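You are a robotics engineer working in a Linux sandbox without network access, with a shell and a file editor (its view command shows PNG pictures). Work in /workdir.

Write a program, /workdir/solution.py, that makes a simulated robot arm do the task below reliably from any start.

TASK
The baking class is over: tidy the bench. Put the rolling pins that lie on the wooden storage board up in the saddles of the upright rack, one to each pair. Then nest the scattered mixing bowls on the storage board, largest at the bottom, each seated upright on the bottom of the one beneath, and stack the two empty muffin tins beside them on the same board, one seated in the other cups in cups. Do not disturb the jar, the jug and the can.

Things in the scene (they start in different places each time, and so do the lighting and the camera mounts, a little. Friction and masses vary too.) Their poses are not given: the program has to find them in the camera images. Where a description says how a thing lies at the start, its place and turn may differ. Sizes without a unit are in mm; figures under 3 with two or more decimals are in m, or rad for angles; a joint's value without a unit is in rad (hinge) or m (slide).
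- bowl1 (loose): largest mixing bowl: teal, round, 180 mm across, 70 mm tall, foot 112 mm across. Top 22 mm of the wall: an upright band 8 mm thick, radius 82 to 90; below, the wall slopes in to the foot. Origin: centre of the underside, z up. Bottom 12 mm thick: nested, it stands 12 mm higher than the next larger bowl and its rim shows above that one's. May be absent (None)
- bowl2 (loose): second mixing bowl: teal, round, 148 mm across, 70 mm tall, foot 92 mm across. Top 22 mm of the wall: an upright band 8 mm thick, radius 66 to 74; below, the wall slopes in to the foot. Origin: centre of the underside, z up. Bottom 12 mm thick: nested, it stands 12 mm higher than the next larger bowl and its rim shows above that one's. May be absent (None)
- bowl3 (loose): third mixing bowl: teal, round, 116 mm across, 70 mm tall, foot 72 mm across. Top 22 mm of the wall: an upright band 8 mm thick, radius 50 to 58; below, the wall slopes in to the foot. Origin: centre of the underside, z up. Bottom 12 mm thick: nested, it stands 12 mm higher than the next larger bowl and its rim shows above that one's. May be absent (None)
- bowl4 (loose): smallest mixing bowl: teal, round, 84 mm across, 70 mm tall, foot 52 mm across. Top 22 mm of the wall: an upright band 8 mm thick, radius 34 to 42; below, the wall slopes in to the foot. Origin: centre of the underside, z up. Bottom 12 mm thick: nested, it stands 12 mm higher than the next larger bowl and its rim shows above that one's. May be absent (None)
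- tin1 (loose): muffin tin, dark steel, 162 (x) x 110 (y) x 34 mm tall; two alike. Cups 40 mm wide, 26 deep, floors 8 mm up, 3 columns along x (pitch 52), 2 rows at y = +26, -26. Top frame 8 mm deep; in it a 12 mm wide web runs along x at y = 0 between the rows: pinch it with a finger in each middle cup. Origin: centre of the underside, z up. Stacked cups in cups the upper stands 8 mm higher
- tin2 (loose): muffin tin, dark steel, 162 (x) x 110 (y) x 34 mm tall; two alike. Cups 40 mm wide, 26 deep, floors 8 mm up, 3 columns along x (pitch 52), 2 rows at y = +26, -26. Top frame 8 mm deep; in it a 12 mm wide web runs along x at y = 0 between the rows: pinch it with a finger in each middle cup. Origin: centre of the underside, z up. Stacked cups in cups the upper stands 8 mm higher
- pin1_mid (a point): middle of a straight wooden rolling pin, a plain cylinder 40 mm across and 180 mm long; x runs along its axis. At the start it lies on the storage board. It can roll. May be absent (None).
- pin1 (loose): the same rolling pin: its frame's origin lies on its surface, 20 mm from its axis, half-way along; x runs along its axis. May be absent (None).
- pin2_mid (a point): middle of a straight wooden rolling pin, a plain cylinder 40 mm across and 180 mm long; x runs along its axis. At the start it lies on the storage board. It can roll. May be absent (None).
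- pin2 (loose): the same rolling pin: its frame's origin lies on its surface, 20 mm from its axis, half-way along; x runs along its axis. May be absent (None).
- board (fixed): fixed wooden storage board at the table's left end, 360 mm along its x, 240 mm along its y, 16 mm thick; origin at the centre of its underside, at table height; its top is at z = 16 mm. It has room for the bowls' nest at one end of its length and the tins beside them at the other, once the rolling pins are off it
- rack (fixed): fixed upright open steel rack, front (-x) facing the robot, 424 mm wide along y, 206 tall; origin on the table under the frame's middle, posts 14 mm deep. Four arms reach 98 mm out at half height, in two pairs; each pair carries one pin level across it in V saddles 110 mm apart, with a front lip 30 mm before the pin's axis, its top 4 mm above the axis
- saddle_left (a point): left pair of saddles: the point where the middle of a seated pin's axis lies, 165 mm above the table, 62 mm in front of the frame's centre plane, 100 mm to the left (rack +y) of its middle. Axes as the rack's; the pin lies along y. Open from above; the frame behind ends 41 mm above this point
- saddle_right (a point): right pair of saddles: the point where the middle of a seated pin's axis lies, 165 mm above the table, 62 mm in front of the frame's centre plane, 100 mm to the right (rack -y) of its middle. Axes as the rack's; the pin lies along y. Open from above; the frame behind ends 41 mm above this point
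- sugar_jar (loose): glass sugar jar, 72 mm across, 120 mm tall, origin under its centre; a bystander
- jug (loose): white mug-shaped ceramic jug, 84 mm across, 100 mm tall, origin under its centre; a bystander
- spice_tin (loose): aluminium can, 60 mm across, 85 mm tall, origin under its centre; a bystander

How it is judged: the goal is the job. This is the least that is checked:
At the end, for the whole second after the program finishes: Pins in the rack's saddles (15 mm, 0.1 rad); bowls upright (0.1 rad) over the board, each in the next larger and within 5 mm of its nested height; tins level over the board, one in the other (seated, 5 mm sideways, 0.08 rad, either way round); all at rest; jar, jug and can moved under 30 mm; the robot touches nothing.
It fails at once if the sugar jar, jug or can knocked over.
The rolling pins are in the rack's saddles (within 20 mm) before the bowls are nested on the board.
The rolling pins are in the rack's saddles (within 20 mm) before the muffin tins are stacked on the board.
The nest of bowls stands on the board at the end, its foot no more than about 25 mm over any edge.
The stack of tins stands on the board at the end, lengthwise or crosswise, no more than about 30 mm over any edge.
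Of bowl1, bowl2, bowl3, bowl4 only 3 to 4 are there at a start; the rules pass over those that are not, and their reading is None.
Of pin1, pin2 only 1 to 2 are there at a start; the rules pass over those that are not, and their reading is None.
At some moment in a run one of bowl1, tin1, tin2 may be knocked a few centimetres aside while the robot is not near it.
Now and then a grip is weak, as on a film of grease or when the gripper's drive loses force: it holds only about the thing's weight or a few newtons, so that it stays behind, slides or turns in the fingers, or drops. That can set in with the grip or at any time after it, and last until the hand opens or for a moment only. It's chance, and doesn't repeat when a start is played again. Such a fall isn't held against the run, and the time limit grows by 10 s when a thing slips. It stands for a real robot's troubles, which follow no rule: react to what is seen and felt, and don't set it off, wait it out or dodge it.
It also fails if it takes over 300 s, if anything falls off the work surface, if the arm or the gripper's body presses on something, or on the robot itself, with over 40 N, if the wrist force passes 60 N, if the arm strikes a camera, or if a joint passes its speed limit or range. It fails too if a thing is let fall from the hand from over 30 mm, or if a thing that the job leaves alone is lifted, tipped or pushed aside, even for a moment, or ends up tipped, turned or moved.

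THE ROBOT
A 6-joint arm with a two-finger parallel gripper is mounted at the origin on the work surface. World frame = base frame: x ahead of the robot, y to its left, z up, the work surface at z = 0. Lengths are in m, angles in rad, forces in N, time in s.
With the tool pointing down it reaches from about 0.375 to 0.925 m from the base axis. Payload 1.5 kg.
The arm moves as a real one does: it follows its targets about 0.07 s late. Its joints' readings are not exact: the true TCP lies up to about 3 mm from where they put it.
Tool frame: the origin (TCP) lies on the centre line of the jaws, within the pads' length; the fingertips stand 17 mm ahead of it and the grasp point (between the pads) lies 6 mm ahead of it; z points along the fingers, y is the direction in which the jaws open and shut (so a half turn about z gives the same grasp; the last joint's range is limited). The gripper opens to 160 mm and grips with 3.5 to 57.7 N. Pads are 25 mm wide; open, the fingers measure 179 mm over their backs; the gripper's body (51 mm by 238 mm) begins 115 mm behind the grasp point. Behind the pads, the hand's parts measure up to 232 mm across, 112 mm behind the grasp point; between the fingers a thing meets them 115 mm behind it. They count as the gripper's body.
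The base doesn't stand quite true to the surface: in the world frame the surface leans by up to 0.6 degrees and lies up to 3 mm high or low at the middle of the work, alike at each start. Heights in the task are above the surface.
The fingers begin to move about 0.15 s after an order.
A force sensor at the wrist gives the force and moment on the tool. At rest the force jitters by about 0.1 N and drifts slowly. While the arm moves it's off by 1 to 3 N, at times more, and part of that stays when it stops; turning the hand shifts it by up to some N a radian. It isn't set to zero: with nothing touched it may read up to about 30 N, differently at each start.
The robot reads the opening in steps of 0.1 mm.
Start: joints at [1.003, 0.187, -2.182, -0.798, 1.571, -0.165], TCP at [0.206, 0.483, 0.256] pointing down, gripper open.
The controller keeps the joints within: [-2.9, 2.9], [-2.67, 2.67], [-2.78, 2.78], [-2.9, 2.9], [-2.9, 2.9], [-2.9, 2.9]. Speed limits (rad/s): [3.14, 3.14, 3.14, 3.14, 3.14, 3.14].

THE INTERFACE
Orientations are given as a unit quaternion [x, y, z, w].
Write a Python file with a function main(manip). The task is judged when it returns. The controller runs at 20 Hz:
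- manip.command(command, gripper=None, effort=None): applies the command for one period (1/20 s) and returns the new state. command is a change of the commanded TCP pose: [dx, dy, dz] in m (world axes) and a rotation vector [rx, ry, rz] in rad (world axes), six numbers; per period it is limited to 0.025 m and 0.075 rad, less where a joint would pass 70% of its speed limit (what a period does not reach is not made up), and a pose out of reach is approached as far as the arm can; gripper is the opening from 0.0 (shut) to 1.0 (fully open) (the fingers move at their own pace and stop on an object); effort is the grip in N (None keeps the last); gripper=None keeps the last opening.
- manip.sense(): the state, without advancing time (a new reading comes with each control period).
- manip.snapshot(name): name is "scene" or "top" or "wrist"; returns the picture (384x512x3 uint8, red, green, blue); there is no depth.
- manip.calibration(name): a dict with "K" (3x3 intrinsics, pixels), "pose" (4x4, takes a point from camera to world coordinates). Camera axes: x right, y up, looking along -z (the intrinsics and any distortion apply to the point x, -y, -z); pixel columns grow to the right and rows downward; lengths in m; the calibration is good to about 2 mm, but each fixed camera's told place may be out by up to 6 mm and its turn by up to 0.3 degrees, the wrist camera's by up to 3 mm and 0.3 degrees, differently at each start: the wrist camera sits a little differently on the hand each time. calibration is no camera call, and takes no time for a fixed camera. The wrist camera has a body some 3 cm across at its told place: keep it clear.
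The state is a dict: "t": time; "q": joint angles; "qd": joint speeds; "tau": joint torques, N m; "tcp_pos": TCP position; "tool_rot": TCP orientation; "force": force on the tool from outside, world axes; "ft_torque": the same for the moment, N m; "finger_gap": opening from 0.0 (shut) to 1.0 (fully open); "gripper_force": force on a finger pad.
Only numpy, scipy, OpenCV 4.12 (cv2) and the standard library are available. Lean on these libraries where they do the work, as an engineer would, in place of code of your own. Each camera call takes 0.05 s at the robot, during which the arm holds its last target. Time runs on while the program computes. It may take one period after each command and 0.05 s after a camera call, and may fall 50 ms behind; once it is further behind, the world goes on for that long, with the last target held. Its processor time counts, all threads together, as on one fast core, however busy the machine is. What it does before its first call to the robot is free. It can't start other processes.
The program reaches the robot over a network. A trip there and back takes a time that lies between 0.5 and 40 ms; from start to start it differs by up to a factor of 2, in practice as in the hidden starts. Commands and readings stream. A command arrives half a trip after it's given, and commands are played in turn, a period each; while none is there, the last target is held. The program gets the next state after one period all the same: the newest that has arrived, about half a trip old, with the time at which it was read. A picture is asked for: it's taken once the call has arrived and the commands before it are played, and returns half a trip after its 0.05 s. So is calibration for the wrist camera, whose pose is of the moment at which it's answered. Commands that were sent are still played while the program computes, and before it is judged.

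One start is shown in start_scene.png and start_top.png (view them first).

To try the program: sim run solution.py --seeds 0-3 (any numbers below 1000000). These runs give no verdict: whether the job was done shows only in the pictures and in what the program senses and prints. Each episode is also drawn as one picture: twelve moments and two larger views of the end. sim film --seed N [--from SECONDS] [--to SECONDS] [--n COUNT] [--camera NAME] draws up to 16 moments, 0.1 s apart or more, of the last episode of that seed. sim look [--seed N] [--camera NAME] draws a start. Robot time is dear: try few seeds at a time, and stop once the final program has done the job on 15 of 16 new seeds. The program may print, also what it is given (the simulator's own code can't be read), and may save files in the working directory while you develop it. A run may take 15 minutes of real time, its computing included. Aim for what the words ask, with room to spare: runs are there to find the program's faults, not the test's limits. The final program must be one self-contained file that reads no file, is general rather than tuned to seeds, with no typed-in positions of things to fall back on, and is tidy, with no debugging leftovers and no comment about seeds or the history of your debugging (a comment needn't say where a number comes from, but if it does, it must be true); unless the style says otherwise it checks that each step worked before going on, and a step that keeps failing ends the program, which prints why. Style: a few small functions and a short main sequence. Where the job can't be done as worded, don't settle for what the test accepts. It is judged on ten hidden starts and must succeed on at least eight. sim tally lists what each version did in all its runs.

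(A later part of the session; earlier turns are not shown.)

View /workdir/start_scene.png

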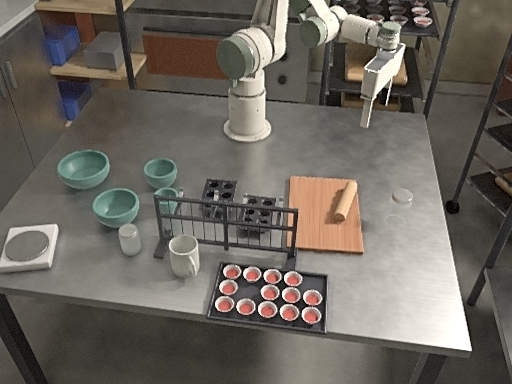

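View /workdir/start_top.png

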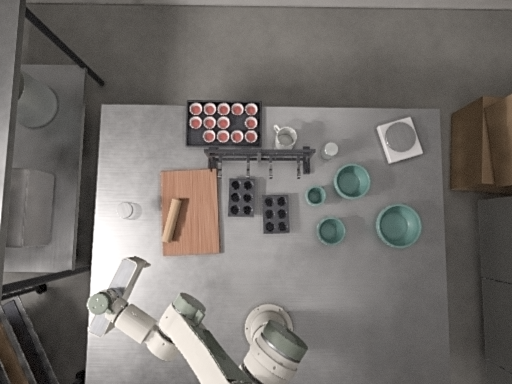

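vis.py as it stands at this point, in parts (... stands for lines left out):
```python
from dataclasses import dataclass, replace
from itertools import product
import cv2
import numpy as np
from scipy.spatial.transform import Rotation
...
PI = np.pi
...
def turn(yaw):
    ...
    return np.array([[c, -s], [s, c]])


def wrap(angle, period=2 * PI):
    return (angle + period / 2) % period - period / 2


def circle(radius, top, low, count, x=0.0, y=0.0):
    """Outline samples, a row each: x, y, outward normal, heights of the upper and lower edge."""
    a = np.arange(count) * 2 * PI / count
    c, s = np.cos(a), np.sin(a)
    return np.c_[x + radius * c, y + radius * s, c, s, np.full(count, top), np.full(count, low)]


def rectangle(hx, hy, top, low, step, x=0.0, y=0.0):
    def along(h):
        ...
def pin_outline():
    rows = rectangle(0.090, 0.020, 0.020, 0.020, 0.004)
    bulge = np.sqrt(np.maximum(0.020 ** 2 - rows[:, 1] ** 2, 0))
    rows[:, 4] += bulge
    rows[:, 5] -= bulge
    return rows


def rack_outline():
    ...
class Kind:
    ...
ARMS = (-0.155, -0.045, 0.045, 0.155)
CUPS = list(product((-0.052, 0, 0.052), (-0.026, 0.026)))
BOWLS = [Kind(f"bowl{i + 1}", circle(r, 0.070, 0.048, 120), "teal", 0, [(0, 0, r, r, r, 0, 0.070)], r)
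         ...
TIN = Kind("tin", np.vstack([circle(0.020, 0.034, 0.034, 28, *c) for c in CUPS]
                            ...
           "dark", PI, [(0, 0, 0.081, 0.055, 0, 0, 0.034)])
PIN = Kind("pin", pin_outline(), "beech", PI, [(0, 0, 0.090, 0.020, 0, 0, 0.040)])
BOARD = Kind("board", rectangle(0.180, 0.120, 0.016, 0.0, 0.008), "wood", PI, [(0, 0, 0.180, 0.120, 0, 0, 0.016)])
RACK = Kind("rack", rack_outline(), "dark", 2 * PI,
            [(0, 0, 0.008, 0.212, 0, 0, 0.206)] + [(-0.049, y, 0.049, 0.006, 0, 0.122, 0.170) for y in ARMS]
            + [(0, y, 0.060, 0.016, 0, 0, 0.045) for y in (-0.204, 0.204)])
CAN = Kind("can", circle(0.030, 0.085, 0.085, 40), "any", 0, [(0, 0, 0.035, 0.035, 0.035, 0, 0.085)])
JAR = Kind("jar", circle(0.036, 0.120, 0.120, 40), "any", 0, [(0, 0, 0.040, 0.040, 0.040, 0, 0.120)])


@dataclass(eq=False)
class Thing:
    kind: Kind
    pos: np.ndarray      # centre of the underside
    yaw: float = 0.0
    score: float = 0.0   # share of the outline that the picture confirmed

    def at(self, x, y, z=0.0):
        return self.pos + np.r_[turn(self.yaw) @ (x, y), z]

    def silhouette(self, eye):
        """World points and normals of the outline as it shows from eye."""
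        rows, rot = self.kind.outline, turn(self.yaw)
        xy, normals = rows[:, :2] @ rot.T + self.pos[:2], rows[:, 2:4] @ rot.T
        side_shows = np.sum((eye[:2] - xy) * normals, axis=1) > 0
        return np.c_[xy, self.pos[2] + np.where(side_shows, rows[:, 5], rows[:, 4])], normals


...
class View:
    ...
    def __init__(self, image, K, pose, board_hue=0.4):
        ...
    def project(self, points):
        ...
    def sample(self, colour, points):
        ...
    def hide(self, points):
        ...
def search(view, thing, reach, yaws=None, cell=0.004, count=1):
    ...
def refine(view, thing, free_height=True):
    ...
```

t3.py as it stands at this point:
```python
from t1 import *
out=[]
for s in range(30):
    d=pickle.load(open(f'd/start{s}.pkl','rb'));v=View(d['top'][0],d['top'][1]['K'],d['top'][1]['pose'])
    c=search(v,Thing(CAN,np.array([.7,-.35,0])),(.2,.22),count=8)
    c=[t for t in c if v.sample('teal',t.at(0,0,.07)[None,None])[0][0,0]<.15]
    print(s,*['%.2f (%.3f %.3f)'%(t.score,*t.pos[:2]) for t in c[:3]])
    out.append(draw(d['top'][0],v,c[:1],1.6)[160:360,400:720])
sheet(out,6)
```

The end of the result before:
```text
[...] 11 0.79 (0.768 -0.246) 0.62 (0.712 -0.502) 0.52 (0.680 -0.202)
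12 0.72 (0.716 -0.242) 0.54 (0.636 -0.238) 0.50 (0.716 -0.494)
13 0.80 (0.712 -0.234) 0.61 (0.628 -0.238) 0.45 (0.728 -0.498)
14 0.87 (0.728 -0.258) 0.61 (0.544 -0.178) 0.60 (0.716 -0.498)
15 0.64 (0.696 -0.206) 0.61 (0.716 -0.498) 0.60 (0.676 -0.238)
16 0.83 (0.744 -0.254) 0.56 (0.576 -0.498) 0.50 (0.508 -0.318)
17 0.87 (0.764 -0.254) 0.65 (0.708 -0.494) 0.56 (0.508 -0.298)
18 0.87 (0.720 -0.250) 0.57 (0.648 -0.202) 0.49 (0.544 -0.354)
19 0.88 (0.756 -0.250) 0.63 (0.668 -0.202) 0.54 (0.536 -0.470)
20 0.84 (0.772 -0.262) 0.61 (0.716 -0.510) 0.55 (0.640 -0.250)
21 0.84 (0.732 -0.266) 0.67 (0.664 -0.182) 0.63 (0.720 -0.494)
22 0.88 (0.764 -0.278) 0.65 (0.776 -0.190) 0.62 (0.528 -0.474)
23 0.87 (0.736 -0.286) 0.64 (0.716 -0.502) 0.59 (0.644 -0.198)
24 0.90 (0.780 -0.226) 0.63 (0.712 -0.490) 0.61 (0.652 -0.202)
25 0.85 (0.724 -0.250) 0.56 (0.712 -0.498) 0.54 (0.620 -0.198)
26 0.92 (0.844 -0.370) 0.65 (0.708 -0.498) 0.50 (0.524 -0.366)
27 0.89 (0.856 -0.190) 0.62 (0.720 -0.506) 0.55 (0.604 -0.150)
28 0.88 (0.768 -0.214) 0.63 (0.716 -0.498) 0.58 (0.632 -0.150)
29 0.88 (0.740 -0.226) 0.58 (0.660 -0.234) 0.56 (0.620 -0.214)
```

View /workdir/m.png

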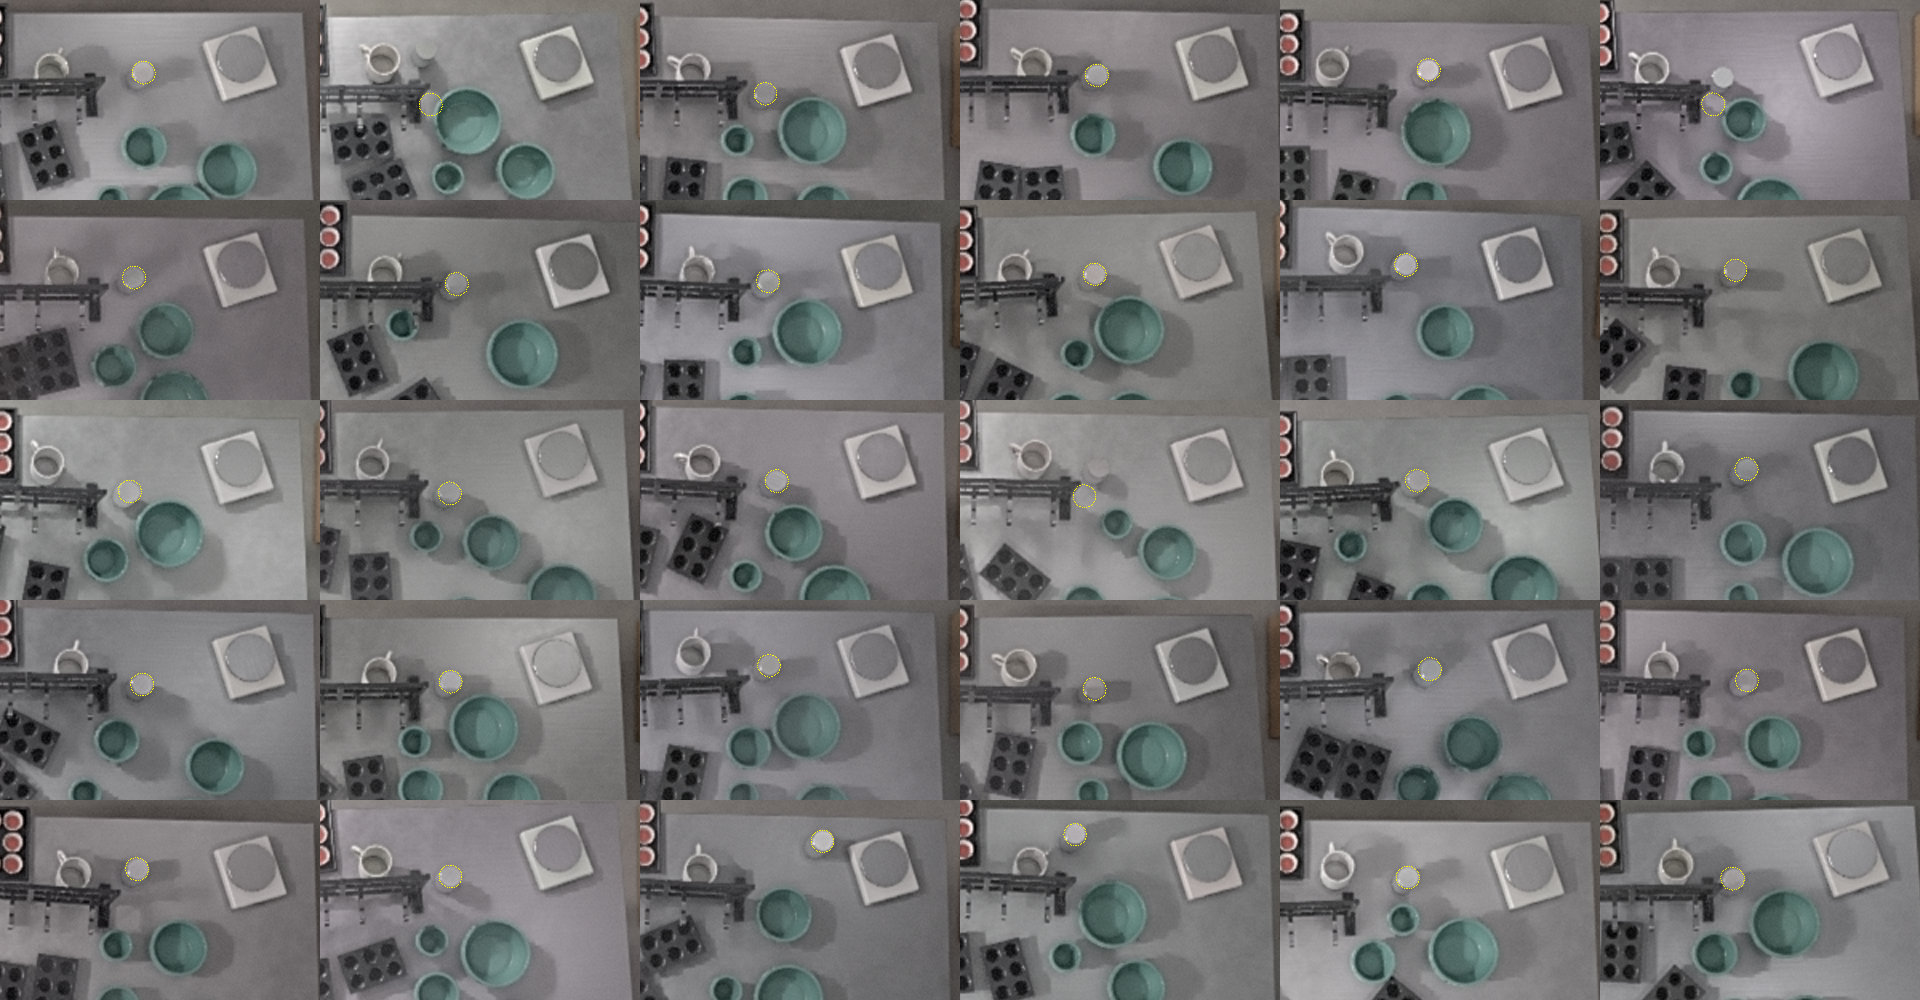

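```bash
cd /workdir; python3 - <<'E'
s=open('vis.py').read()
s=s.replace('''    rows = rectangle(0.090, 0.020, 0.020, 0.020, 0.004)
''','''    rows = rectangle(0.090, 0.020, 0.020, 0.020, 0.004)
    rows = np.vstack([rows, rows[rows[:, 2] != 0]])     # the ends count double
''')
s=s.replace('''JAR = Kind("jar", circle(0.036, 0.120, 0.120, 40), "any", 0, [(0, 0, 0.040, 0.040, 0.040, 0, 0.120)])
''','').replace('"any"','"light"')
s=s.replace('''    def silhouette(self''','''    def distance(self, points):
        """Signed distance from world points to the thing."""
        xy = (points[..., :2] - self.pos[:2]) @ turn(self.yaw)
        z = points[..., 2] - self.pos[2]
        nearest = np.inf
        for x, y, hx, hy, corner, bottom, top in self.kind.solids:
            flat = outside(abs(xy[..., 0] - x) - hx + corner, abs(xy[..., 1] - y) - hy + corner) - corner
            nearest = np.minimum(nearest, outside(flat, np.maximum(bottom - z, z - top)))
        return nearest

    def hulls(self):
        """World points on the surface of each of its solids."""
        for x, y, hx, hy, corner, bottom, top in self.kind.solids:
            edge = circle(corner, 0, 0, 24, x, y) if corner else rectangle(hx, hy, 0, 0, 0.02, x, y)
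            xy = edge[:, :2] if corner else np.vstack([edge[:, :2], list(product((x - hx, x + hx), (y - hy, y + hy)))])
            xy = xy @ turn(self.yaw).T
            yield self.pos + np.vstack([np.c_[xy, np.full(len(xy), z)] for z in (bottom, top)])

    def silhouette(self''')
s=s.replace('''def circle(''','''def outside(a, b):
    """Signed distance to the corner region a < 0, b < 0."""
    return np.sqrt(np.maximum(a, 0) ** 2 + np.maximum(b, 0) ** 2) + np.minimum(np.maximum(a, b), 0)


def circle(''')
head='''"""Tidy the baking bench: rack the rolling pins, stack the muffin tins and nest the bowls on the board.

The top camera gives the layout; the wrist camera measures each thing before it is gripped, in the
hand, and after it is put down. A hand pose is (x, y, z, yaw, lean), lean being about the jaws' axis.
"""
'''
body='''

# ---------------------------------------------------------------- the robot

PERIOD = 0.05
FULL_OPENING = 0.160
TIP = 0.017              # fingertips ahead of the TCP
SAFE_Z = 0.250           # TCP height at which the fingers pass over the rack
FAST, CARRY, SLOW, CREEP = 0.35, 0.22, 0.05, 0.012
TURN_RATE = 1.2


class Trouble(Exception):
    """A step did not work; it may be tried again."""


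class Dropped(Trouble):
    """The thing has left the fingers."""


class Failure(Exception):
    """The job cannot go on."""


def attitude(poses):
    """Tool rotation of one hand pose or of many."""
    return Rotation.from_euler("ZY", np.asarray(poses)[..., 3:5]) * Rotation.from_euler("X", PI)


def raised(pose, height):
    return pose + (0, 0, height, 0, 0)


def backed_off(pose, distance):
    return pose - np.r_[attitude(pose).apply((0, 0, distance)), 0, 0]


def reachable(poses):
    """Whether the elbow and the last joint stay in range and the wrist keeps off the arm's own column."""
    poses = np.atleast_2d(poses)
    axis = attitude(poses).apply((0, 0, 1))
    wrist = poses[:, :3] - 0.2582 * axis
    radius = np.maximum(np.hypot(wrist[:, 0], wrist[:, 1]), 0.09)
    base = np.arctan2(wrist[:, 1], wrist[:, 0]) - np.arcsin(0.0863 / radius)
    pitch = np.arctan2(axis[:, 0] * np.cos(base) + axis[:, 1] * np.sin(base), -axis[:, 2])
    out = np.sqrt(radius ** 2 - 0.0863 ** 2) - 0.2065 * np.cos(pitch)
    up = wrist[:, 2] - 0.2065 * np.sin(pitch)
    return bool(np.all((out > 0.168 + 0.6 * np.maximum(0.28 - up, 0)) & (np.hypot(out, up - 0.3396) < 0.73)
                       & (abs(base - poses[:, 3]) < 2.75)))


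def hand_parts(opening, margin=0.0):
    """Tool-frame points on the two fingers, the gripper's body and the wrist camera."""
    def block(*spans):
        return np.array(list(product(*(np.linspace(a - margin, b + margin, n) for a, b, n in spans))))
    finger = block((-0.0125, 0.0125, 3), (opening / 2, opening / 2 + 0.0095, 2), (-0.106, TIP, 9))
    return [finger, finger * (1, -1, 1), block((-0.026, 0.026, 3), (-0.119, 0.119, 19), (-0.150, -0.106, 2)),
            block((0.053, 0.089, 2), (-0.02, 0.02, 2), (-0.2, -0.164, 2))]


class Robot:
    """Smooth guarded moves, the gripper and the cameras."""

    def __init__(self, manip):
        self.manip = manip
        self.state = manip.sense()
        self.sent = self.state["tcp_pos"], Rotation.from_quat(self.state["tool_rot"])
        self.pose = np.r_[self.sent[0], self.sent[1].as_euler("ZYX")[0], 0]
        self.usual_force = self.state["force"]
        self.held_width = None
        self.board_hue = 0.4
        self.mount = np.linalg.inv(self.frame()) @ manip.calibration("wrist")["pose"]
        self.lens = manip.calibration("wrist")["K"]

    def frame(self):
        frame = np.eye(4)
        frame[:3, :3], frame[:3, 3] = Rotation.from_quat(self.state["tool_rot"]).as_matrix(), self.state["tcp_pos"]
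        return frame

    def gap(self):
        return self.state["finger_gap"] * FULL_OPENING

    def step(self, pose=None, **gripper):
        """One control period towards a pose. Returns the force over its recent level."""
        self.pose = self.pose if pose is None else pose
        position, rotation = self.pose[:3], attitude(self.pose)
        change = np.r_[position - self.sent[0], (rotation * self.sent[1].inv()).as_rotvec()]
        self.sent = position, rotation
        self.state = self.manip.command(change, **gripper)
        extra = self.state["force"] - self.usual_force
        self.usual_force = self.usual_force + 0.06 * extra
        if self.held_width is not None and self.gap() < self.held_width - 0.004:
            self.held_width = None
            raise Dropped("it slipped out of the fingers")
        return extra

    def wait(self, seconds, **gripper):
        for _ in range(round(seconds / PERIOD)):
            self.step(**gripper)

    def move(self, *legs, limit=18):
        """Follow legs (pose, speed) without stopping between them; give way if something resists."""
        track = [self.pose]
        for pose, speed in legs:
            change = pose - track[-1]
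            swing = np.arctan2(pose[1], pose[0]) - np.arctan2(track[-1][1], track[-1][0])
            time = max(np.linalg.norm(change[:3]) / speed, abs(change[3]) / TURN_RATE,
                       abs(change[3] - swing) / (1.25 * TURN_RATE), abs(change[4]) / (0.4 * TURN_RATE))
            track += list(np.linspace(track[-1], pose, int(time / PERIOD) + 2)[1:])
        window = np.hanning(11)[1:-1]
        padded = np.pad(track, ((8, 8), (0, 0)), mode="edge")
        track = np.array([np.convolve(column, window / window.sum(), "valid") for column in padded.T]).T
        for i, pose in enumerate(track[1:]):
            if np.linalg.norm(self.step(pose)) > limit:
                for back in track[max(i - 8, 0):i][::-2]:
                    self.step(back)
                self.wait(0.3)
                raise Trouble("something was in the way")

    def settle(self, tolerance=0.0007):
        """Wait until the hand rests at its target; a lasting offset is a miscount of the commands."""
        for _ in range(24):
            self.step()
            miss = np.linalg.norm(self.state["tcp_pos"] - self.pose[:3])
            if miss < tolerance and np.abs(self.state["qd"]).max() < 0.015:
                return
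        self.sent = self.state["tcp_pos"], Rotation.from_quat(self.state["tool_rot"])

    def touch_down(self, depth):
        """Creep down until the hand is borne; returns the height of the TCP there."""
        forces = []
        for _ in range(3):
            self.step()
            forces.append(self.state["force"][2])
        for _ in range(round(depth / CREEP / PERIOD)):
            self.step(raised(self.pose, -CREEP * PERIOD))
            if self.state["force"][2] - np.mean(forces) > 3.0:
                height = self.state["tcp_pos"][2]
                self.step(np.r_[self.pose[:2], height, self.pose[3:]])
                return height
        raise Trouble("nothing was felt below")

    def set_fingers(self, opening, effort=None):
        """Move the fingers and wait until they stand."""
        self.held_width = None
        self.wait(0.25, gripper=opening / FULL_OPENING, effort=effort)
        for _ in range(30):
            before = self.gap()
            self.wait(0.1)
            if abs(self.gap() - before) < 0.0003:
                break

    def top_view(self):
        camera = self.manip.calibration("top")
        return View(self.manip.snapshot("top"), camera["K"], np.asarray(camera["pose"]), self.board_hue)

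    def wrist_view(self, in_front=()):
        """A wrist picture, without the parts that the hand and the given things hide."""
        image = self.manip.snapshot("wrist")
        self.step()
        frame = self.frame()
        view = View(image, self.lens, frame @ self.mount, self.board_hue)
        for part in hand_parts(self.gap(), 0.003)[:3]:
            view.hide(part @ frame[:3, :3].T + frame[:3, 3])
        for thing in in_front:
            for hull in thing.hulls():
                view.hide(hull)
        return view


# ---------------------------------------------------------------- the bench

GOOD_FIT = 0.6


@dataclass
class Bench:
    board: Thing
    rack: Thing
    pins: list
    tins: list
    bowls: list          # largest first
    bystanders: list

    def others(self, *things):
        everything = [self.board, self.rack] + self.pins + self.tins + self.bowls + self.bystanders
        return [other for other in everything if other not in things]

    def overhead(self, thing):
        """What may hang between the wrist camera and a thing."""
        return [] if thing.pos[2] > 0.12 else [self.rack] + [pin for pin in self.pins if pin.pos[2] > 0.12]


def overlap(a, b):
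    """Whether two findings claim much the same space."""
    core = np.array([b.at(x, 0, 0.02) for x in np.linspace(-0.7, 0.7, 5) * b.kind.solids[0][2]])
    return a.distance(core).min() < -0.002


def spot(view, kind, centre, reach, count=1, yaws=None, least=GOOD_FIT):
    """Up to count separate things of a kind in the top camera's picture."""
    found = []
    for guess in search(view, Thing(kind, np.array(centre, float)), reach, yaws, count=8 * count - 7):
        if len(found) < count and not any(overlap(other, guess) for other in found):
            thing = refine(view, guess, free_height=False)
            if thing.score >= least:
                found.append(thing)
    return found


WORK_MIDDLE, WORK_REACH = (0.5, 0, 0), (0.28, 0.68)


def read_layout(robot):
    """Find everything roughly in the top camera's picture."""
    view = robot.top_view()
    slight = np.arange(-0.3, 0.31, 0.03)
    boards = spot(view, BOARD, (0.5, 0.3, 0), (0.2, 0.3), yaws=slight)
    racks = spot(view, RACK, (0.7, 0, 0), (0.15, 0.25), yaws=slight, least=0.45)
    if not (boards and racks):
        raise Failure("the board or the rack cannot be seen")
    board, rack = boards[0], racks[0]
    face = np.array([[board.at(x, y, 0.016) for x in np.linspace(-0.16, 0.16, 15)] for y in np.linspace(-0.1, 0.1, 10)])
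    robot.board_hue = np.percentile(view.sample("hue", face)[0], 40)
    view = robot.top_view()
    pins = spot(view, PIN, board.at(0, 0, 0.016), (0.19, 0.14), count=2, least=0.72)
    tins = spot(view, TIN, rack.at(-0.22, -0.05), (0.2, 0.45), count=2)
    bowls = [bowl for kind in BOWLS for bowl in spot(view, kind, WORK_MIDDLE, WORK_REACH, least=0.75)]
    if not pins or len(tins) < 2 or len(bowls) < 3:
        raise Failure(f"only {len(pins)} pins, {len(tins)} tins and {len(bowls)} bowls can be seen")
    lids = search(view, Thing(CAN, rack.at(0.03, -0.39)), (0.17, 0.2), count=10)
    cans = [can for can in lids if min(other.distance(can.at(0, 0, 0.04)) for other in [rack] + bowls + tins) > 0.028]
    return Bench(board, rack, pins, tins, bowls, cans[:1])


def measure(view, thing, reach, swing=0.0, free_height=True):
    """The thing's pose in a wrist picture, searched for within reach and swing of where it should be."""
    size = np.hypot(*thing.kind.outline[:, :2].T).max()
    steps = int(min(swing, thing.kind.period / 2) * size / 0.005)
    yaws = thing.yaw + np.arange(-steps, steps + 1) * 0.005 / size
    return refine(view, search(view, thing, (reach, reach), yaws, cell=0.003)[0], free_height)


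def adopt(thing, seen):
    thing.pos, thing.yaw = seen.pos, seen.yaw


def calibrate(robot, bench):
    """Correct the wrist camera's told place: sideways from two opposite views of the board, in height by touch."""
    board, seen = bench.board, []
    for yaw in (board.yaw + PI / 2, board.yaw - PI / 2):
        robot.move((np.r_[board.pos[:2], SAFE_Z, yaw, 0], FAST))
        robot.settle(0.0015)
        seen.append(measure(robot.wrist_view([bench.rack]), board, 0.03))
        if seen[-1].score < GOOD_FIT:
            raise Failure("the wrist camera does not see the board")
    spots = [board.at(x, y) for x in np.linspace(-0.1, 0.04, 4) for y in np.linspace(-0.07, 0.07, 5)]
    free = max(spots, key=lambda p: min(0.04, *(pin.distance(p + (0, 0, 0.03)) for pin in bench.pins))
               - 0.01 * np.linalg.norm(p - board.pos))
    sideways = attitude(robot.pose).inv().apply((seen[0].pos - seen[1].pos) / 2 * (1, 1, 0))
    middle = (seen[0].pos + seen[1].pos) / 2
    low = np.r_[free[:2], middle[2] + 0.016 + TIP + 0.008, board.yaw, 0]
    robot.step(gripper=0.0, effort=10)
    robot.move((np.r_[low[:2], 0.13, low[3:]], FAST))
    robot.move((raised(low, 0.015), CARRY), (low, SLOW))
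    level = robot.touch_down(0.02) - TIP - 0.016
    robot.mount[:3, 3] += sideways + (0, 0, middle[2] - level)
    board.pos, board.yaw = np.r_[middle[:2], level], (seen[0].yaw + seen[1].yaw) / 2
    retreat(robot)


def measure_rack(robot, bench):
    rack = bench.rack
    robot.move((np.r_[rack.at(-0.11, 0)[:2], 0.33, rack.yaw, 0], FAST))
    robot.settle(0.0015)
    seen = measure(robot.wrist_view(), rack, 0.025, 0.06, free_height=False)
    if seen.score < 0.45:
        raise Failure("the wrist camera does not see the rack")
    adopt(rack, seen)


# ---------------------------------------------------------------- grips and routes


@dataclass
class Grip:
    pose: np.ndarray
    opening: float       # of the fingers on the way in and out
    width: float         # of the thing between them
    cost: float
    final: bool = True   # whether the thing can be put in its place with it, or only pulled clear


def grips(thing):
    """The ways to take a thing, each with its last joint's turn still open by half turns."""
    kind = thing.kind
    def grip(x, y, tips, yaw, lean, opening, width, cost, final=True):
        pose = backed_off(np.r_[thing.at(x, y, tips), thing.yaw + yaw, lean], TIP)
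        return Grip(pose, opening, width, cost + 4 * abs(lean), final)
    if kind is PIN:
        for x, lean, opening in product((0, -0.012, 0.012, -0.024, 0.024), (0, -0.3, 0.3), (0.066, 0.052)):
            yield grip(x, 0, 0.006 + 0.012 * abs(lean), 0, lean, opening, 0.040, 50 * abs(x) + 0.5 * (opening < 0.06))
    elif kind is TIN:
        webs = [(0, 0, 0, 0)] + [(x, 0, 0, 3) for x in (-0.052, 0.052)]
        webs += [(x, y, PI / 2, 2) for x, y in product((-0.026, 0.026), repeat=2)]
        for (x, y, yaw, cost), lean in product(webs, (0, -0.25, 0.25)):
            yield grip(x, y, 0.014 + 0.016 * abs(lean), yaw, lean, 0.0425, 0.016, cost + 3 * bool(lean), not lean)
    elif 2 * kind.radius > FULL_OPENING:
        for a, lean in product(np.arange(24) * PI / 12, (0, -0.35, 0.35)):
            x, y = turn(a) @ (0, kind.radius - 0.004)
            yield grip(x, y, 0.052 + 0.01 * abs(lean), a, lean, 0.030, 0.008, 3 * bool(lean), not lean)
    else:
        for a, lean, play in product(np.arange(12) * PI / 12, (0, -0.3, 0.3, -0.5, 0.5), (0.022, 0.011)):
            yield grip(0, 0, 0.060 - 0.02 * abs(lean), a, lean, min(2 * kind.radius + play, FULL_OPENING),
                       2 * kind.radius, 3 * bool(lean) + 0.5 * (play < 0.02), not lean)


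def clearance(poses, points, obstacles):
    """For each hand pose, the least distance from the tool-frame points to the obstacles."""
    poses = np.atleast_2d(poses)
    world = (points @ attitude(poses).as_matrix().transpose(0, 2, 1) + poses[:, None, :3]).astype(np.float32)
    return np.min([thing.distance(world).min(axis=1) for thing in obstacles], axis=0)


def hover(pose):
    """The pose from which the wrist camera looks at what the fingers will reach."""
    return backed_off(pose, max(SAFE_Z - pose[2], 0.13) / np.cos(pose[4]))


def choose_grip(robot, bench, thing):
    """The simplest grip that keeps the hand off everything else."""
    options = []
    for grip, half_turns in product(grips(thing), range(-4, 3)):
        pose = grip.pose + (0, 0, 0, half_turns * PI, 0)
        pose[4] *= (-1) ** half_turns
        twist = abs(pose[3] - np.arctan2(pose[1], pose[0]))
        if twist < PI:
            options.append(replace(grip, pose=pose, cost=grip.cost + 0.2 * abs(pose[3] - robot.pose[3]) + 0.1 * twist))
    obstacles = [other for other in bench.others(thing) if other.pos[2] > thing.pos[2] - 0.005 or other is bench.rack]
    obstacles = [other for other in obstacles if other is not bench.board]
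    best, best_cost = None, np.inf
    for grip in sorted(options, key=lambda option: option.cost):
        if grip.cost >= best_cost:
            break
        way = np.linspace(grip.pose, hover(grip.pose), 7)
        if reachable(way):
            room = clearance(way, np.vstack(hand_parts(grip.opening)), obstacles).min()
            cost = grip.cost + 350 * max(0.012 - room, 0)
            if room > 0.002 and cost < best_cost:
                best, best_cost = grip, cost
    if best is None:
        raise Trouble("the hand has no room to take it")
    return best


class Load:
    """How a thing sits in the hand."""

    def __init__(self, thing, pose):
        self.thing = thing
        self.note(thing, pose)

    def note(self, seen, pose):
        self.offset = np.r_[turn(-pose[3]) @ (seen.pos - pose[:3])[:2], seen.pos[2] - pose[2]]
        self.yaw, self.lean = seen.yaw - pose[3], pose[4]

    def carried(self, pose):
        """The thing where it is with the hand at pose."""
        return Thing(self.thing.kind, pose[:3] + np.r_[turn(pose[3]) @ self.offset[:2], self.offset[2]], pose[3] + self.yaw)

    def hand_pose(self, pos, yaw):
        """The hand pose of that yaw that puts the thing at pos."""
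        return np.r_[pos[:2] - turn(yaw) @ self.offset[:2], pos[2] - self.offset[2], yaw, self.lean]

    def hand_poses(self, goal):
        """All hand poses that put the thing at its goal."""
        period = self.thing.kind.period or PI / 6
        yaws = wrap(goal.yaw - self.yaw * bool(self.thing.kind.period), period) + period * np.arange(-7, 8)
        return [pose for pose in (self.hand_pose(goal.pos, yaw) for yaw in yaws) if reachable(pose)]

    def points(self, width):
        """Tool-frame points on the hand and the thing."""
        pose = np.r_[0, 0, 0, 0, self.lean]
        return np.vstack(hand_parts(width) + [attitude(pose).inv().apply(hull) for hull in self.carried(pose).hulls()])


def plan_route(robot, bench, load, endings):
    """A short, low, free way to one of the endings (lists of poses). Returns its corners and that ending."""
    start, points, obstacles = robot.pose, load.points(robot.gap()), bench.others(load.thing)
    floor = start[2] - load.carried(start).pos[2]
    corners = [np.array(p) for p in product(np.arange(0.38, 0.63, 0.04), np.arange(-0.45, 0.46, 0.075))]
    options = []
    for ending, height in product(endings, (0.032, 0.052, 0.090, 0.135, 0.190)):
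        z = max(floor + height, start[2])
        first, last = np.r_[start[:2], z, start[3:]], np.r_[ending[0][:2], z, ending[0][3:]]
        routes = [[first, last]] + [[first, np.r_[corner, z, yaw, start[4]], last]
                                    for corner, yaw in product(corners, (start[3], last[3]))]
        for route in routes:
            length = sum(np.hypot(*(b - a)[:2]) + 0.05 * abs(b[3] - a[3]) for a, b in zip(route, route[1:]))
            cost = length * (1 + 8 * height) + 0.05 * len(route) + abs(ending[0][2] - z)
            options.append((cost, route, ending))
    options.sort(key=lambda option: option[0])
    at_start = clearance(start, points, obstacles)[0]
    checked = {}

    def is_free(a, b):
        key = (a.tobytes(), b.tobytes())
        if key not in checked:
            way = np.linspace(a, b, int(max(np.linalg.norm((b - a)[:3]) / 0.02, abs(b[3] - a[3]) / 0.15)) + 2)
            needed = np.minimum(0.009, at_start - 0.002 + 0.1 * np.hypot(*(way - start)[:, :2].T))
            checked[key] = reachable(way) and all(np.all(clearance(way[part], points, obstacles) > needed[part])
                                                  for part in (slice(1, None, 4), slice(None)) if len(way[part]))
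        return checked[key]

    for _, route, ending in options:
        poses = [start] + route + ending
        legs = list(zip(poses, poses[1:]))
        if all(is_free(a, b) for a, b in legs[:1] + legs[:0:-1]):
            return route + ending[:1], ending
    raise Trouble("there is no free way to carry it")


# ---------------------------------------------------------------- handling


def retreat(robot):
    """Draw the empty hand back to looking height and open it."""
    robot.move((backed_off(robot.pose, 0.03), 2 * SLOW), (hover(robot.pose), FAST), limit=30)
    robot.step(gripper=1.0)


def travel(robot, pose):
    """Take the empty hand to a pose above everything, round the base if need be."""
    bearing = np.arctan2(pose[1] + robot.pose[1], pose[0] + robot.pose[0])
    middle = (robot.pose + pose) / 2
    middle[:2] = turn(bearing) @ (max(np.hypot(*middle[:2]), 0.45), 0)
    direct = reachable(np.linspace(robot.pose, pose, 9))
    robot.move(*[(p, FAST) for p in ([pose] if direct else [middle, pose])])


def look(robot, bench, thing):
    """Measure a thing from where the hand is; returns whether it was seen."""
    robot.settle(0.002)
    if robot.gap() < 0.13:
        robot.set_fingers(FULL_OPENING)
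    view = robot.wrist_view(bench.overhead(thing))
    for reach, swing in ((0.02, 0.1), (0.08, PI)):
        seen = measure(view, thing, reach, swing)
        if seen.score > GOOD_FIT + 0.15:
            break
    if seen.score > GOOD_FIT:
        adopt(thing, seen)
    return seen.score > GOOD_FIT


def find_again(robot, bench, thing):
    """Clear the top camera's view and look for a lost thing all over the bench."""
    travel(robot, np.array([0.2, 0.48 * (1 if robot.pose[1] > -0.2 else -1), SAFE_Z, 0, 0]))
    twins = [other for other in bench.others(thing) if other.kind is thing.kind]
    found = spot(robot.top_view(), thing.kind, WORK_MIDDLE, WORK_REACH, count=2, least=0.5)
    found = [seen for seen in found if all(np.hypot(*(seen.pos - twin.pos)[:2]) > 0.03 for twin in twins)]
    if not found:
        raise Trouble("it cannot be seen")
    adopt(thing, found[0])


def locate(robot, bench, thing):
    """Bring the wrist camera over a thing and measure it."""
    for lost in (False, True):
        if lost:
            find_again(robot, bench, thing)
        for _ in range(2):
            before = thing.pos
            travel(robot, hover(choose_grip(robot, bench, thing).pose))
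            seen = look(robot, bench, thing)
            if not seen or np.hypot(*(thing.pos - before)[:2]) < 0.03:
                break
        if seen:
            return
    raise Trouble("it cannot be made out from above")


GRIP_FORCE = 40


def pick_up(robot, thing, grip):
    robot.step(gripper=grip.opening / FULL_OPENING)
    robot.move((hover(grip.pose), CARRY))
    robot.move((backed_off(grip.pose, 0.045), FAST))
    robot.settle(0.001)
    robot.move((backed_off(grip.pose, 0.025), 2 * SLOW), (grip.pose, 0.6 * SLOW), limit=7)
    robot.settle()
    robot.set_fingers(0, GRIP_FORCE)
    if abs(robot.gap() - grip.width) > 0.007:
        raise Trouble(f"the fingers closed to {robot.gap() * 1000:.0f} mm")
    if robot.state["gripper_force"] < GRIP_FORCE / 2:
        raise Trouble("the grip is weak")
    robot.held_width = robot.gap()
    return Load(thing, robot.pose)


def check_load(robot, load):
    """Look at the thing in the hand: follow a small shift, object to a large one."""
    robot.settle(0.0015)
    view = robot.wrist_view()
    pose = np.r_[robot.state["tcp_pos"], robot.pose[3:]]
    expected = load.carried(pose)
    seen = refine(view, expected)
    shift = seen.pos - expected.pos
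    if seen.score < GOOD_FIT or np.hypot(*shift[:2]) > 0.008 or abs(shift[2]) > 0.006:
        raise Trouble("it shifted in the fingers")
    seen.pos[2] = expected.pos[2]
    load.note(seen, pose)


def carry(robot, route):
    robot.move((route[0], CARRY))
    robot.move(*[(pose, CARRY) for pose in route[1:-1]])
    if abs(route[-1][2] - robot.pose[2]) > 0.001:
        robot.move((route[-1], CARRY))


def put_down(robot, load, pose, opening):
    """Lower the thing until it is borne, and let go if that is at the expected height."""
    robot.move((raised(pose, 0.005), SLOW), limit=7)
    miss = robot.touch_down(0.016) - pose[2]
    adopt(load.thing, load.carried(robot.pose))
    robot.step(raised(robot.pose, 0.0005))
    robot.set_fingers(opening)
    return miss


def set_aside(robot, bench, load, opening):
    """Put the held thing on the nearest free piece of table where the hand can get at it."""
    here = load.carried(robot.pose)
    room = np.hypot(*here.kind.outline[:, :2].T).max() + 0.015
    spots = [np.array([x, y, 0.0]) for x, y in product(np.arange(0.38, 0.62, 0.02), np.arange(-0.5, 0.3, 0.025))]
    spots = [p for p in spots if all(other.distance(p + (0, 0, 0.008)) > room for other in bench.others(load.thing))
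             and bench.rack.distance(p + (0, 0, 0.15)) > 0.05 + 0.09 * (here.kind is TIN)]
    poses = [load.hand_pose(p, robot.pose[3]) for p in sorted(spots, key=lambda p: np.linalg.norm(p - here.pos))]
    endings = [[raised(pose, 0.032)] for pose in poses if reachable(pose)][:24:3]
    route, ending = plan_route(robot, bench, load, endings)
    carry(robot, route)
    put_down(robot, load, raised(ending[0], -0.032), opening)


@dataclass
class Goal:
    """Where a thing belongs, in the frame of another."""
    base: Thing
    offset: tuple
    yaw: float = 0.0
    tolerance: float = 0.005

    def pose(self, kind):
        return Thing(kind, self.base.at(*self.offset), self.base.yaw + self.yaw)

    def is_met(self, thing):
        goal = self.pose(thing.kind)
        miss = thing.pos - goal.pos
        askew = abs(wrap(thing.yaw - goal.yaw, thing.kind.period)) if thing.kind.period else 0
        return np.hypot(*miss[:2]) < self.tolerance and abs(miss[2]) < 0.005 and askew < 12 * self.tolerance


def deliver(robot, bench, load, goal, opening):
    """Carry the held thing to its goal; a loose base is measured again from beside it first."""
    kind, base = load.thing.kind, goal.base
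    loose = base not in (bench.board, bench.rack)
    target = goal.pose(kind)
    if loose:
        top = max(other.pos[2] + other.kind.solids[0][6] for other in bench.others(load.thing)
                  if other.kind is not RACK and np.hypot(*(other.pos - base.pos)[:2]) < 0.03)
        rise = top + 0.015 - target.pos[2]
    else:
        rise = 0.042 if kind is PIN else 0.018
    aside = base.kind.radius + kind.radius + 0.02 if kind.radius else 0.125
    endings = []
    for pose in load.hand_poses(target):
        above = raised(pose, rise)
        endings += [[above + np.r_[turn(pose[3]) @ (0, side * aside), 0, 0, 0], above] for side in (-1, 1)] if loose else [[above]]
    route, ending = plan_route(robot, bench, load, endings)
    carry(robot, route)
    check_load(robot, load)
    if loose:
        seen = measure(robot.wrist_view([load.carried(robot.pose)] + bench.overhead(base)), base, 0.06, 0.7, free_height=False)
        if seen.score < GOOD_FIT:
            raise Trouble("its base is not where it was")
        if np.linalg.norm(seen.pos - base.pos) > 0.003 or abs(seen.yaw - base.yaw) > 0.03:
            adopt(base, seen)
    pose = min(load.hand_poses(goal.pose(kind)), key=lambda p: abs(p[3] - ending[-1][3]))
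    robot.move((raised(pose, rise), CARRY))
    robot.settle()
    put_down(robot, load, pose, opening)


def transfer(robot, bench, thing, goal):
    """One try at taking a thing to its goal, or at least to where it can be taken better."""
    grip = choose_grip(robot, bench, thing)
    load = None
    try:
        load = pick_up(robot, thing, grip)
        try:
            robot.move((raised(robot.pose, 0.012), SLOW))
            check_load(robot, load)
            if grip.final:
                deliver(robot, bench, load, goal, grip.opening)
        except Dropped:
            raise
        except Trouble as trouble:
            print(f"{thing.kind.name}: {trouble}")
        if robot.held_width is not None:
            set_aside(robot, bench, load, grip.opening)
    except Trouble as trouble:
        if robot.held_width is not None:
            raise Failure(f"the {thing.kind.name} cannot be put down: {trouble}")
        print(f"{thing.kind.name}: {trouble}")
        if load:
            adopt(thing, load.carried(robot.pose))
            thing.pos[2] = 0
        robot.set_fingers(grip.opening)
    retreat(robot)


def put_away(robot, bench, thing, goal):
    """Move a thing until the wrist camera sees it at its goal."""
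    why = "it does not come to rest in its place"
    for _ in range(5):
        try:
            locate(robot, bench, thing)
            if not goal.is_met(thing):
                transfer(robot, bench, thing, goal)
            if goal.is_met(thing) and (thing in bench.bowls[1:] or look(robot, bench, thing) and goal.is_met(thing)):
                return
        except Trouble as trouble:
            why = trouble
            print(f"{thing.kind.name}: {trouble}")
    raise Failure(f"the {thing.kind.name} could not be put away: {why}")


def main(manip):
    robot = Robot(manip)
    try:
        bench = read_layout(robot)
        calibrate(robot, bench)
        measure_rack(robot, bench)
        for pin, y in zip(bench.pins, (0.1, -0.1)):
            put_away(robot, bench, pin, Goal(bench.rack, (-0.062, y, 0.145), PI / 2, 0.008))
        lower, upper = sorted(bench.tins, key=lambda tin: choose_grip(robot, bench, tin).cost)
        put_away(robot, bench, lower, Goal(bench.board, (0.098, 0, 0.016), PI / 2, 0.015))
        put_away(robot, bench, upper, Goal(lower, (0, 0, 0.008), 0, 0.004))
        outer = bench.bowls[0]
        put_away(robot, bench, outer, Goal(bench.board, (-0.08, 0, 0.016), 0, 0.015))
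        for depth, bowl in enumerate(bench.bowls[1:], 1):
            put_away(robot, bench, bowl, Goal(outer, (0, 0, 0.012 * depth), 0, 0.008))
        print("The bench is tidy.")
    except (Failure, Trouble) as why:
        print("Stopped:", why)
'''
open('solution.py','w').write(head+s+body)
E
cat > dbg.py <<'E'


# ======== debug harness
import pickle, time as _time, builtins as _b
np.set_printoptions(precision=1, suppress=True, linewidth=200)
_L = dict(steps=[], views=[], fits=[]); _R = [None]
def print(*a): _b.print('%6.1f' % (_R[0].state['t'] if _R[0] else 0), *a)
def _ts(t): return '%s %s yaw %.3f s %.2f' % (t.kind.name, t.pos * 1000, t.yaw, t.score)
_init = Robot.__init__
def _i(self, m):
    class M:
        def __getattr__(s, n): return getattr(m, n)
        def command(s, c, **k):
            st = m.command(c, **k); _L['steps'].append((self.pose.copy(), st, k)); return st
    _init(self, M()); _R[0] = self
Robot.__init__ = _i
_vi = View.__init__
def _v(self, image, K, pose, board_hue=.4):
    _vi(self, image, K, pose, board_hue); self.id = len(_L['views'])
    _L['views'].append(dict(im=image, K=K, pose=pose, hue=board_hue, t=_R[0].state['t'], fits=[], valid=self.valid))
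View.__init__ = _v
_rf = refine
def refine(view, thing, *a, **k):
    r = _rf(view, thing, *a, **k); _L['views'][view.id]['fits'].append((r.kind.name, r.pos.copy(), r.yaw, r.score))
    if view.eye[2] < 1.2 or r.score > .72 or r.kind is RACK: print('   v%d' % view.id, _ts(r), 'd', (r.pos - thing.pos) * 1000)
    return r
def _wrap(name, fmt):
    f = globals()[name]
    def g(*a, **k):
        t0 = _time.process_time(); r = f(*a, **k); print(name, fmt(r, a), 'cpu %.2f' % (_time.process_time() - t0)); return r
    globals()[name] = g
_wrap('choose_grip', lambda r, a: '%s %s yaw %.2f lean %.2f open %.0f cost %.2f' % (a[2].kind.name, r.pose[:3] * 1000, *r.pose[3:], r.opening * 1000, r.cost))
_wrap('plan_route', lambda r, a: [(p * (1000, 1000, 1000, 57.3, 57.3)).round().astype(int).tolist()[:4] for p in r[0]])
_wrap('put_down', lambda r, a: 'miss %.1f' % (r * 1000))
_wrap('pick_up', lambda r, a: 'gap %.1f F %.1f' % (a[0].gap() * 1000, a[0].state['gripper_force']))
_wrap('calibrate', lambda r, a: 'mount %s board %s' % (a[0].mount[:3, 3] * 1000, _ts(a[1].board)))
_wrap('read_layout', lambda r, a: [_ts(t) for t in r.bystanders])
_main = main
def main(m):
    try: _main(m)
    finally:
        for v in _L['views']: v['valid'] = v['valid'].astype(np.uint8)
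        f = 'd/r_%d.pkl' % (_time.time() * 1e6 % 1e12); pickle.dump(_L, open(f, 'wb')); print('LOG', f)
E
cat > go.sh <<'E'
#!/bin/bash
# usage: go.sh seeds [extra file]
cd /workdir; cat solution.py dbg.py $2 > dev.py; sim run dev.py --seeds $1 > last.txt 2>&1
python3 - <<'P'
import re,os
seed=None;out={}
for l in open('/workdir/last.txt'):
    m=re.match(r'seed (\d+):',l)
    if m: seed=m[1]
    out.setdefault(seed,[]).append(l)
    m=re.search(r'LOG (\S+)',l)
    if m and os.path.exists(m[1]): os.rename(m[1],f'd/run{seed}.pkl')
for s,l in out.items(): open(f'd/log{s}.txt','w').writelines(l)
P
E
chmod +x go.sh
cat > t4.py <<'E'
# offline: layout + grips on the saved starts
from solution import *
import pickle,time
np.set_printoptions(precision=3,suppress=True,linewidth=200)
class Rb:
    def __init__(s,d): s.d=d; s.board_hue=.4; s.pose=np.array([.5,0,.25,0,0]); s.g=.1
    def gap(s): return s.g
    def top_view(s): im,c=s.d['top']; return View(im,c['K'],c['pose'],s.board_hue)
if __name__=='__main__':
  B={}
  for s in range(30):
    r=Rb(pickle.load(open(f'd/start{s}.pkl','rb')));t0=time.process_time();b=read_layout(r);t1=time.process_time()
    o=[]
    for t in b.pins+b.tins+b.bowls:
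        if t is b.tins[0]:
            for p,y in zip(b.pins,(.1,-.1)): adopt(p,Goal(b.rack,(-.062,y,.145),PI/2).pose(PIN))
        try: g=choose_grip(r,b,t);o.append('%s %.1f%s'%(t.kind.name,g.cost,'' if g.final else '*'))
        except Trouble: o.append(t.kind.name+' NONE')
    print(s,'%.1f %.1f'%(t1-t0,time.process_time()-t1),b.bystanders[0].pos[:2],', '.join(o))
E
python3 t4.py
```

```text
0 2.6 0.1 [ 0.766 -0.28 ] pin 0.2, tin 0.1, tin 0.0, bowl1 0.1, bowl2 0.1, bowl3 0.0, bowl4 0.0
1 2.5 0.1 [ 0.708 -0.49 ] pin 0.1, tin 0.3, tin 6.0*, bowl1 0.1, bowl2 0.1, bowl3 0.1, bowl4 0.0
2 2.4 0.1 [ 0.722 -0.238] pin 0.1, tin 0.0, tin 0.0, bowl1 0.0, bowl2 0.1, bowl3 0.0, bowl4 0.0
3 2.5 0.1 [ 0.748 -0.236] pin 0.2, tin 0.0, tin 0.1, bowl1 0.1, bowl2 0.1, bowl3 0.0
4 2.6 0.1 [ 0.784 -0.273] pin 0.1, tin 0.1, tin 0.0, bowl1 0.1, bowl2 0.1, bowl3 0.1
5 3.0 0.1 [ 0.738 -0.23 ] pin 0.1, tin 0.2, tin 2.0, bowl1 0.1, bowl3 0.0, bowl4 0.0
6 2.8 0.1 [ 0.758 -0.258] pin 0.1, tin 0.1, tin 0.1, bowl1 0.1, bowl2 0.1, bowl3 0.0, bowl4 0.0
7 2.7 0.2 [ 0.746 -0.234] pin 0.5, pin 0.1, tin 0.3, tin 0.1, bowl1 0.1, bowl2 0.1, bowl4 5.0*
8 2.5 0.1 [ 0.745 -0.25 ] pin 0.1, tin 0.0, tin 0.1, bowl1 0.0, bowl2 0.1, bowl3 0.0, bowl4 0.0
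9 2.4 0.1 [ 0.764 -0.262] pin 0.3, tin 0.1, tin 0.1, bowl1 0.0, bowl2 0.1, bowl3 0.0, bowl4 0.1
10 2.4 0.0 [ 0.771 -0.233] pin 0.1, tin 0.0, tin 0.1, bowl1 0.1, bowl2 0.1, bowl3 0.1
11 2.5 0.2 [ 0.766 -0.243] pin 0.2, tin 0.0, tin 7.2*, bowl1 0.1, bowl3 0.1, bowl4 0.1
12 2.5 0.1 [ 0.718 -0.239] pin 0.2, tin 3.1, tin 0.1, bowl1 0.0, bowl2 0.1, bowl3 0.0, bowl4 0.0
13 2.5 0.1 [ 0.714 -0.232] pin 0.1, tin 0.0, tin 0.1, bowl1 0.1, bowl2 0.1, bowl3 0.1, bowl4 0.1
14 2.5 0.1 [ 0.73  -0.256] pin 0.4, tin 3.1, tin 0.1, bowl1 0.1, bowl2 0.0, bowl4 0.0
15 2.5 0.1 [ 0.716 -0.498] pin 0.2, tin 0.3, tin 0.1, bowl1 0.1, bowl2 0.1, bowl3 0.0, bowl4 0.0
16 2.5 0.1 [ 0.744 -0.256] pin 0.2, pin 0.1, tin 0.1, tin 0.1, bowl1 0.1, bowl2 0.1, bowl3 0.1, bowl4 0.0
17 2.6 0.1 [ 0.763 -0.257] pin 0.1, pin 0.1, tin 0.0, tin 0.0, bowl1 0.1, bowl3 0.0, bowl4 0.1
18 2.6 0.1 [ 0.72  -0.249] pin 0.2, tin 0.2, tin 2.1, bowl1 0.1, bowl2 0.1, bowl3 0.0, bowl4 0.0
19 2.6 0.1 [ 0.758 -0.25 ] pin 0.1, tin 0.1, tin 0.3, bowl1 0.0, bowl2 0.1, bowl3 0.0, bowl4 0.0
20 2.7 0.1 [ 0.774 -0.263] pin 0.1, tin 0.1, tin 0.1, bowl1 0.1, bowl2 0.1, bowl3 0.2, bowl4 0.0
21 2.5 0.1 [ 0.731 -0.267] pin 0.1, pin 0.1, tin 0.1, tin 0.1, bowl1 0.1, bowl2 0.1, bowl3 0.1, bowl4 0.1
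22 2.5 0.1 [ 0.761 -0.278] pin 0.7, pin 0.1, tin 0.1, tin 0.1, bowl1 0.1, bowl2 0.1, bowl3 0.0, bowl4 0.1
23 2.6 0.1 [ 0.734 -0.287] pin 0.2, tin 0.0, tin 0.0, bowl1 0.1, bowl2 0.1, bowl3 0.0, bowl4 0.0
24 2.8 0.1 [ 0.781 -0.229] pin 0.1, pin 0.1, tin 0.1, tin 0.0, bowl1 0.1, bowl2 0.1, bowl3 0.0, bowl4 0.1
25 2.4 0.1 [ 0.724 -0.247] pin 0.1, pin 0.1, tin 0.0, tin 2.1, bowl1 0.0, bowl2 0.1, bowl3 0.0, bowl4 0.0
26 2.4 0.1 [ 0.845 -0.371] pin 0.1, pin 0.1, tin 0.1, tin 2.1, bowl1 0.0, bowl2 0.3, bowl4 0.0
27 2.4 0.1 [ 0.858 -0.189] pin 0.1, pin 0.2, tin 0.0, tin 0.1, bowl1 0.1, bowl2 0.1, bowl4 0.0
28 2.4 0.1 [ 0.768 -0.215] pin 0.1, pin 0.1, tin 0.2, tin 0.1, bowl1 0.0, bowl2 0.1, bowl3 0.0, bowl4 0.0
29 2.4 0.1 [ 0.74  -0.227] pin 0.1, pin 0.1, tin 0.2, tin 0.0, bowl1 0.1, bowl2 0.1, bowl3 0.0, bowl4 0.1
```

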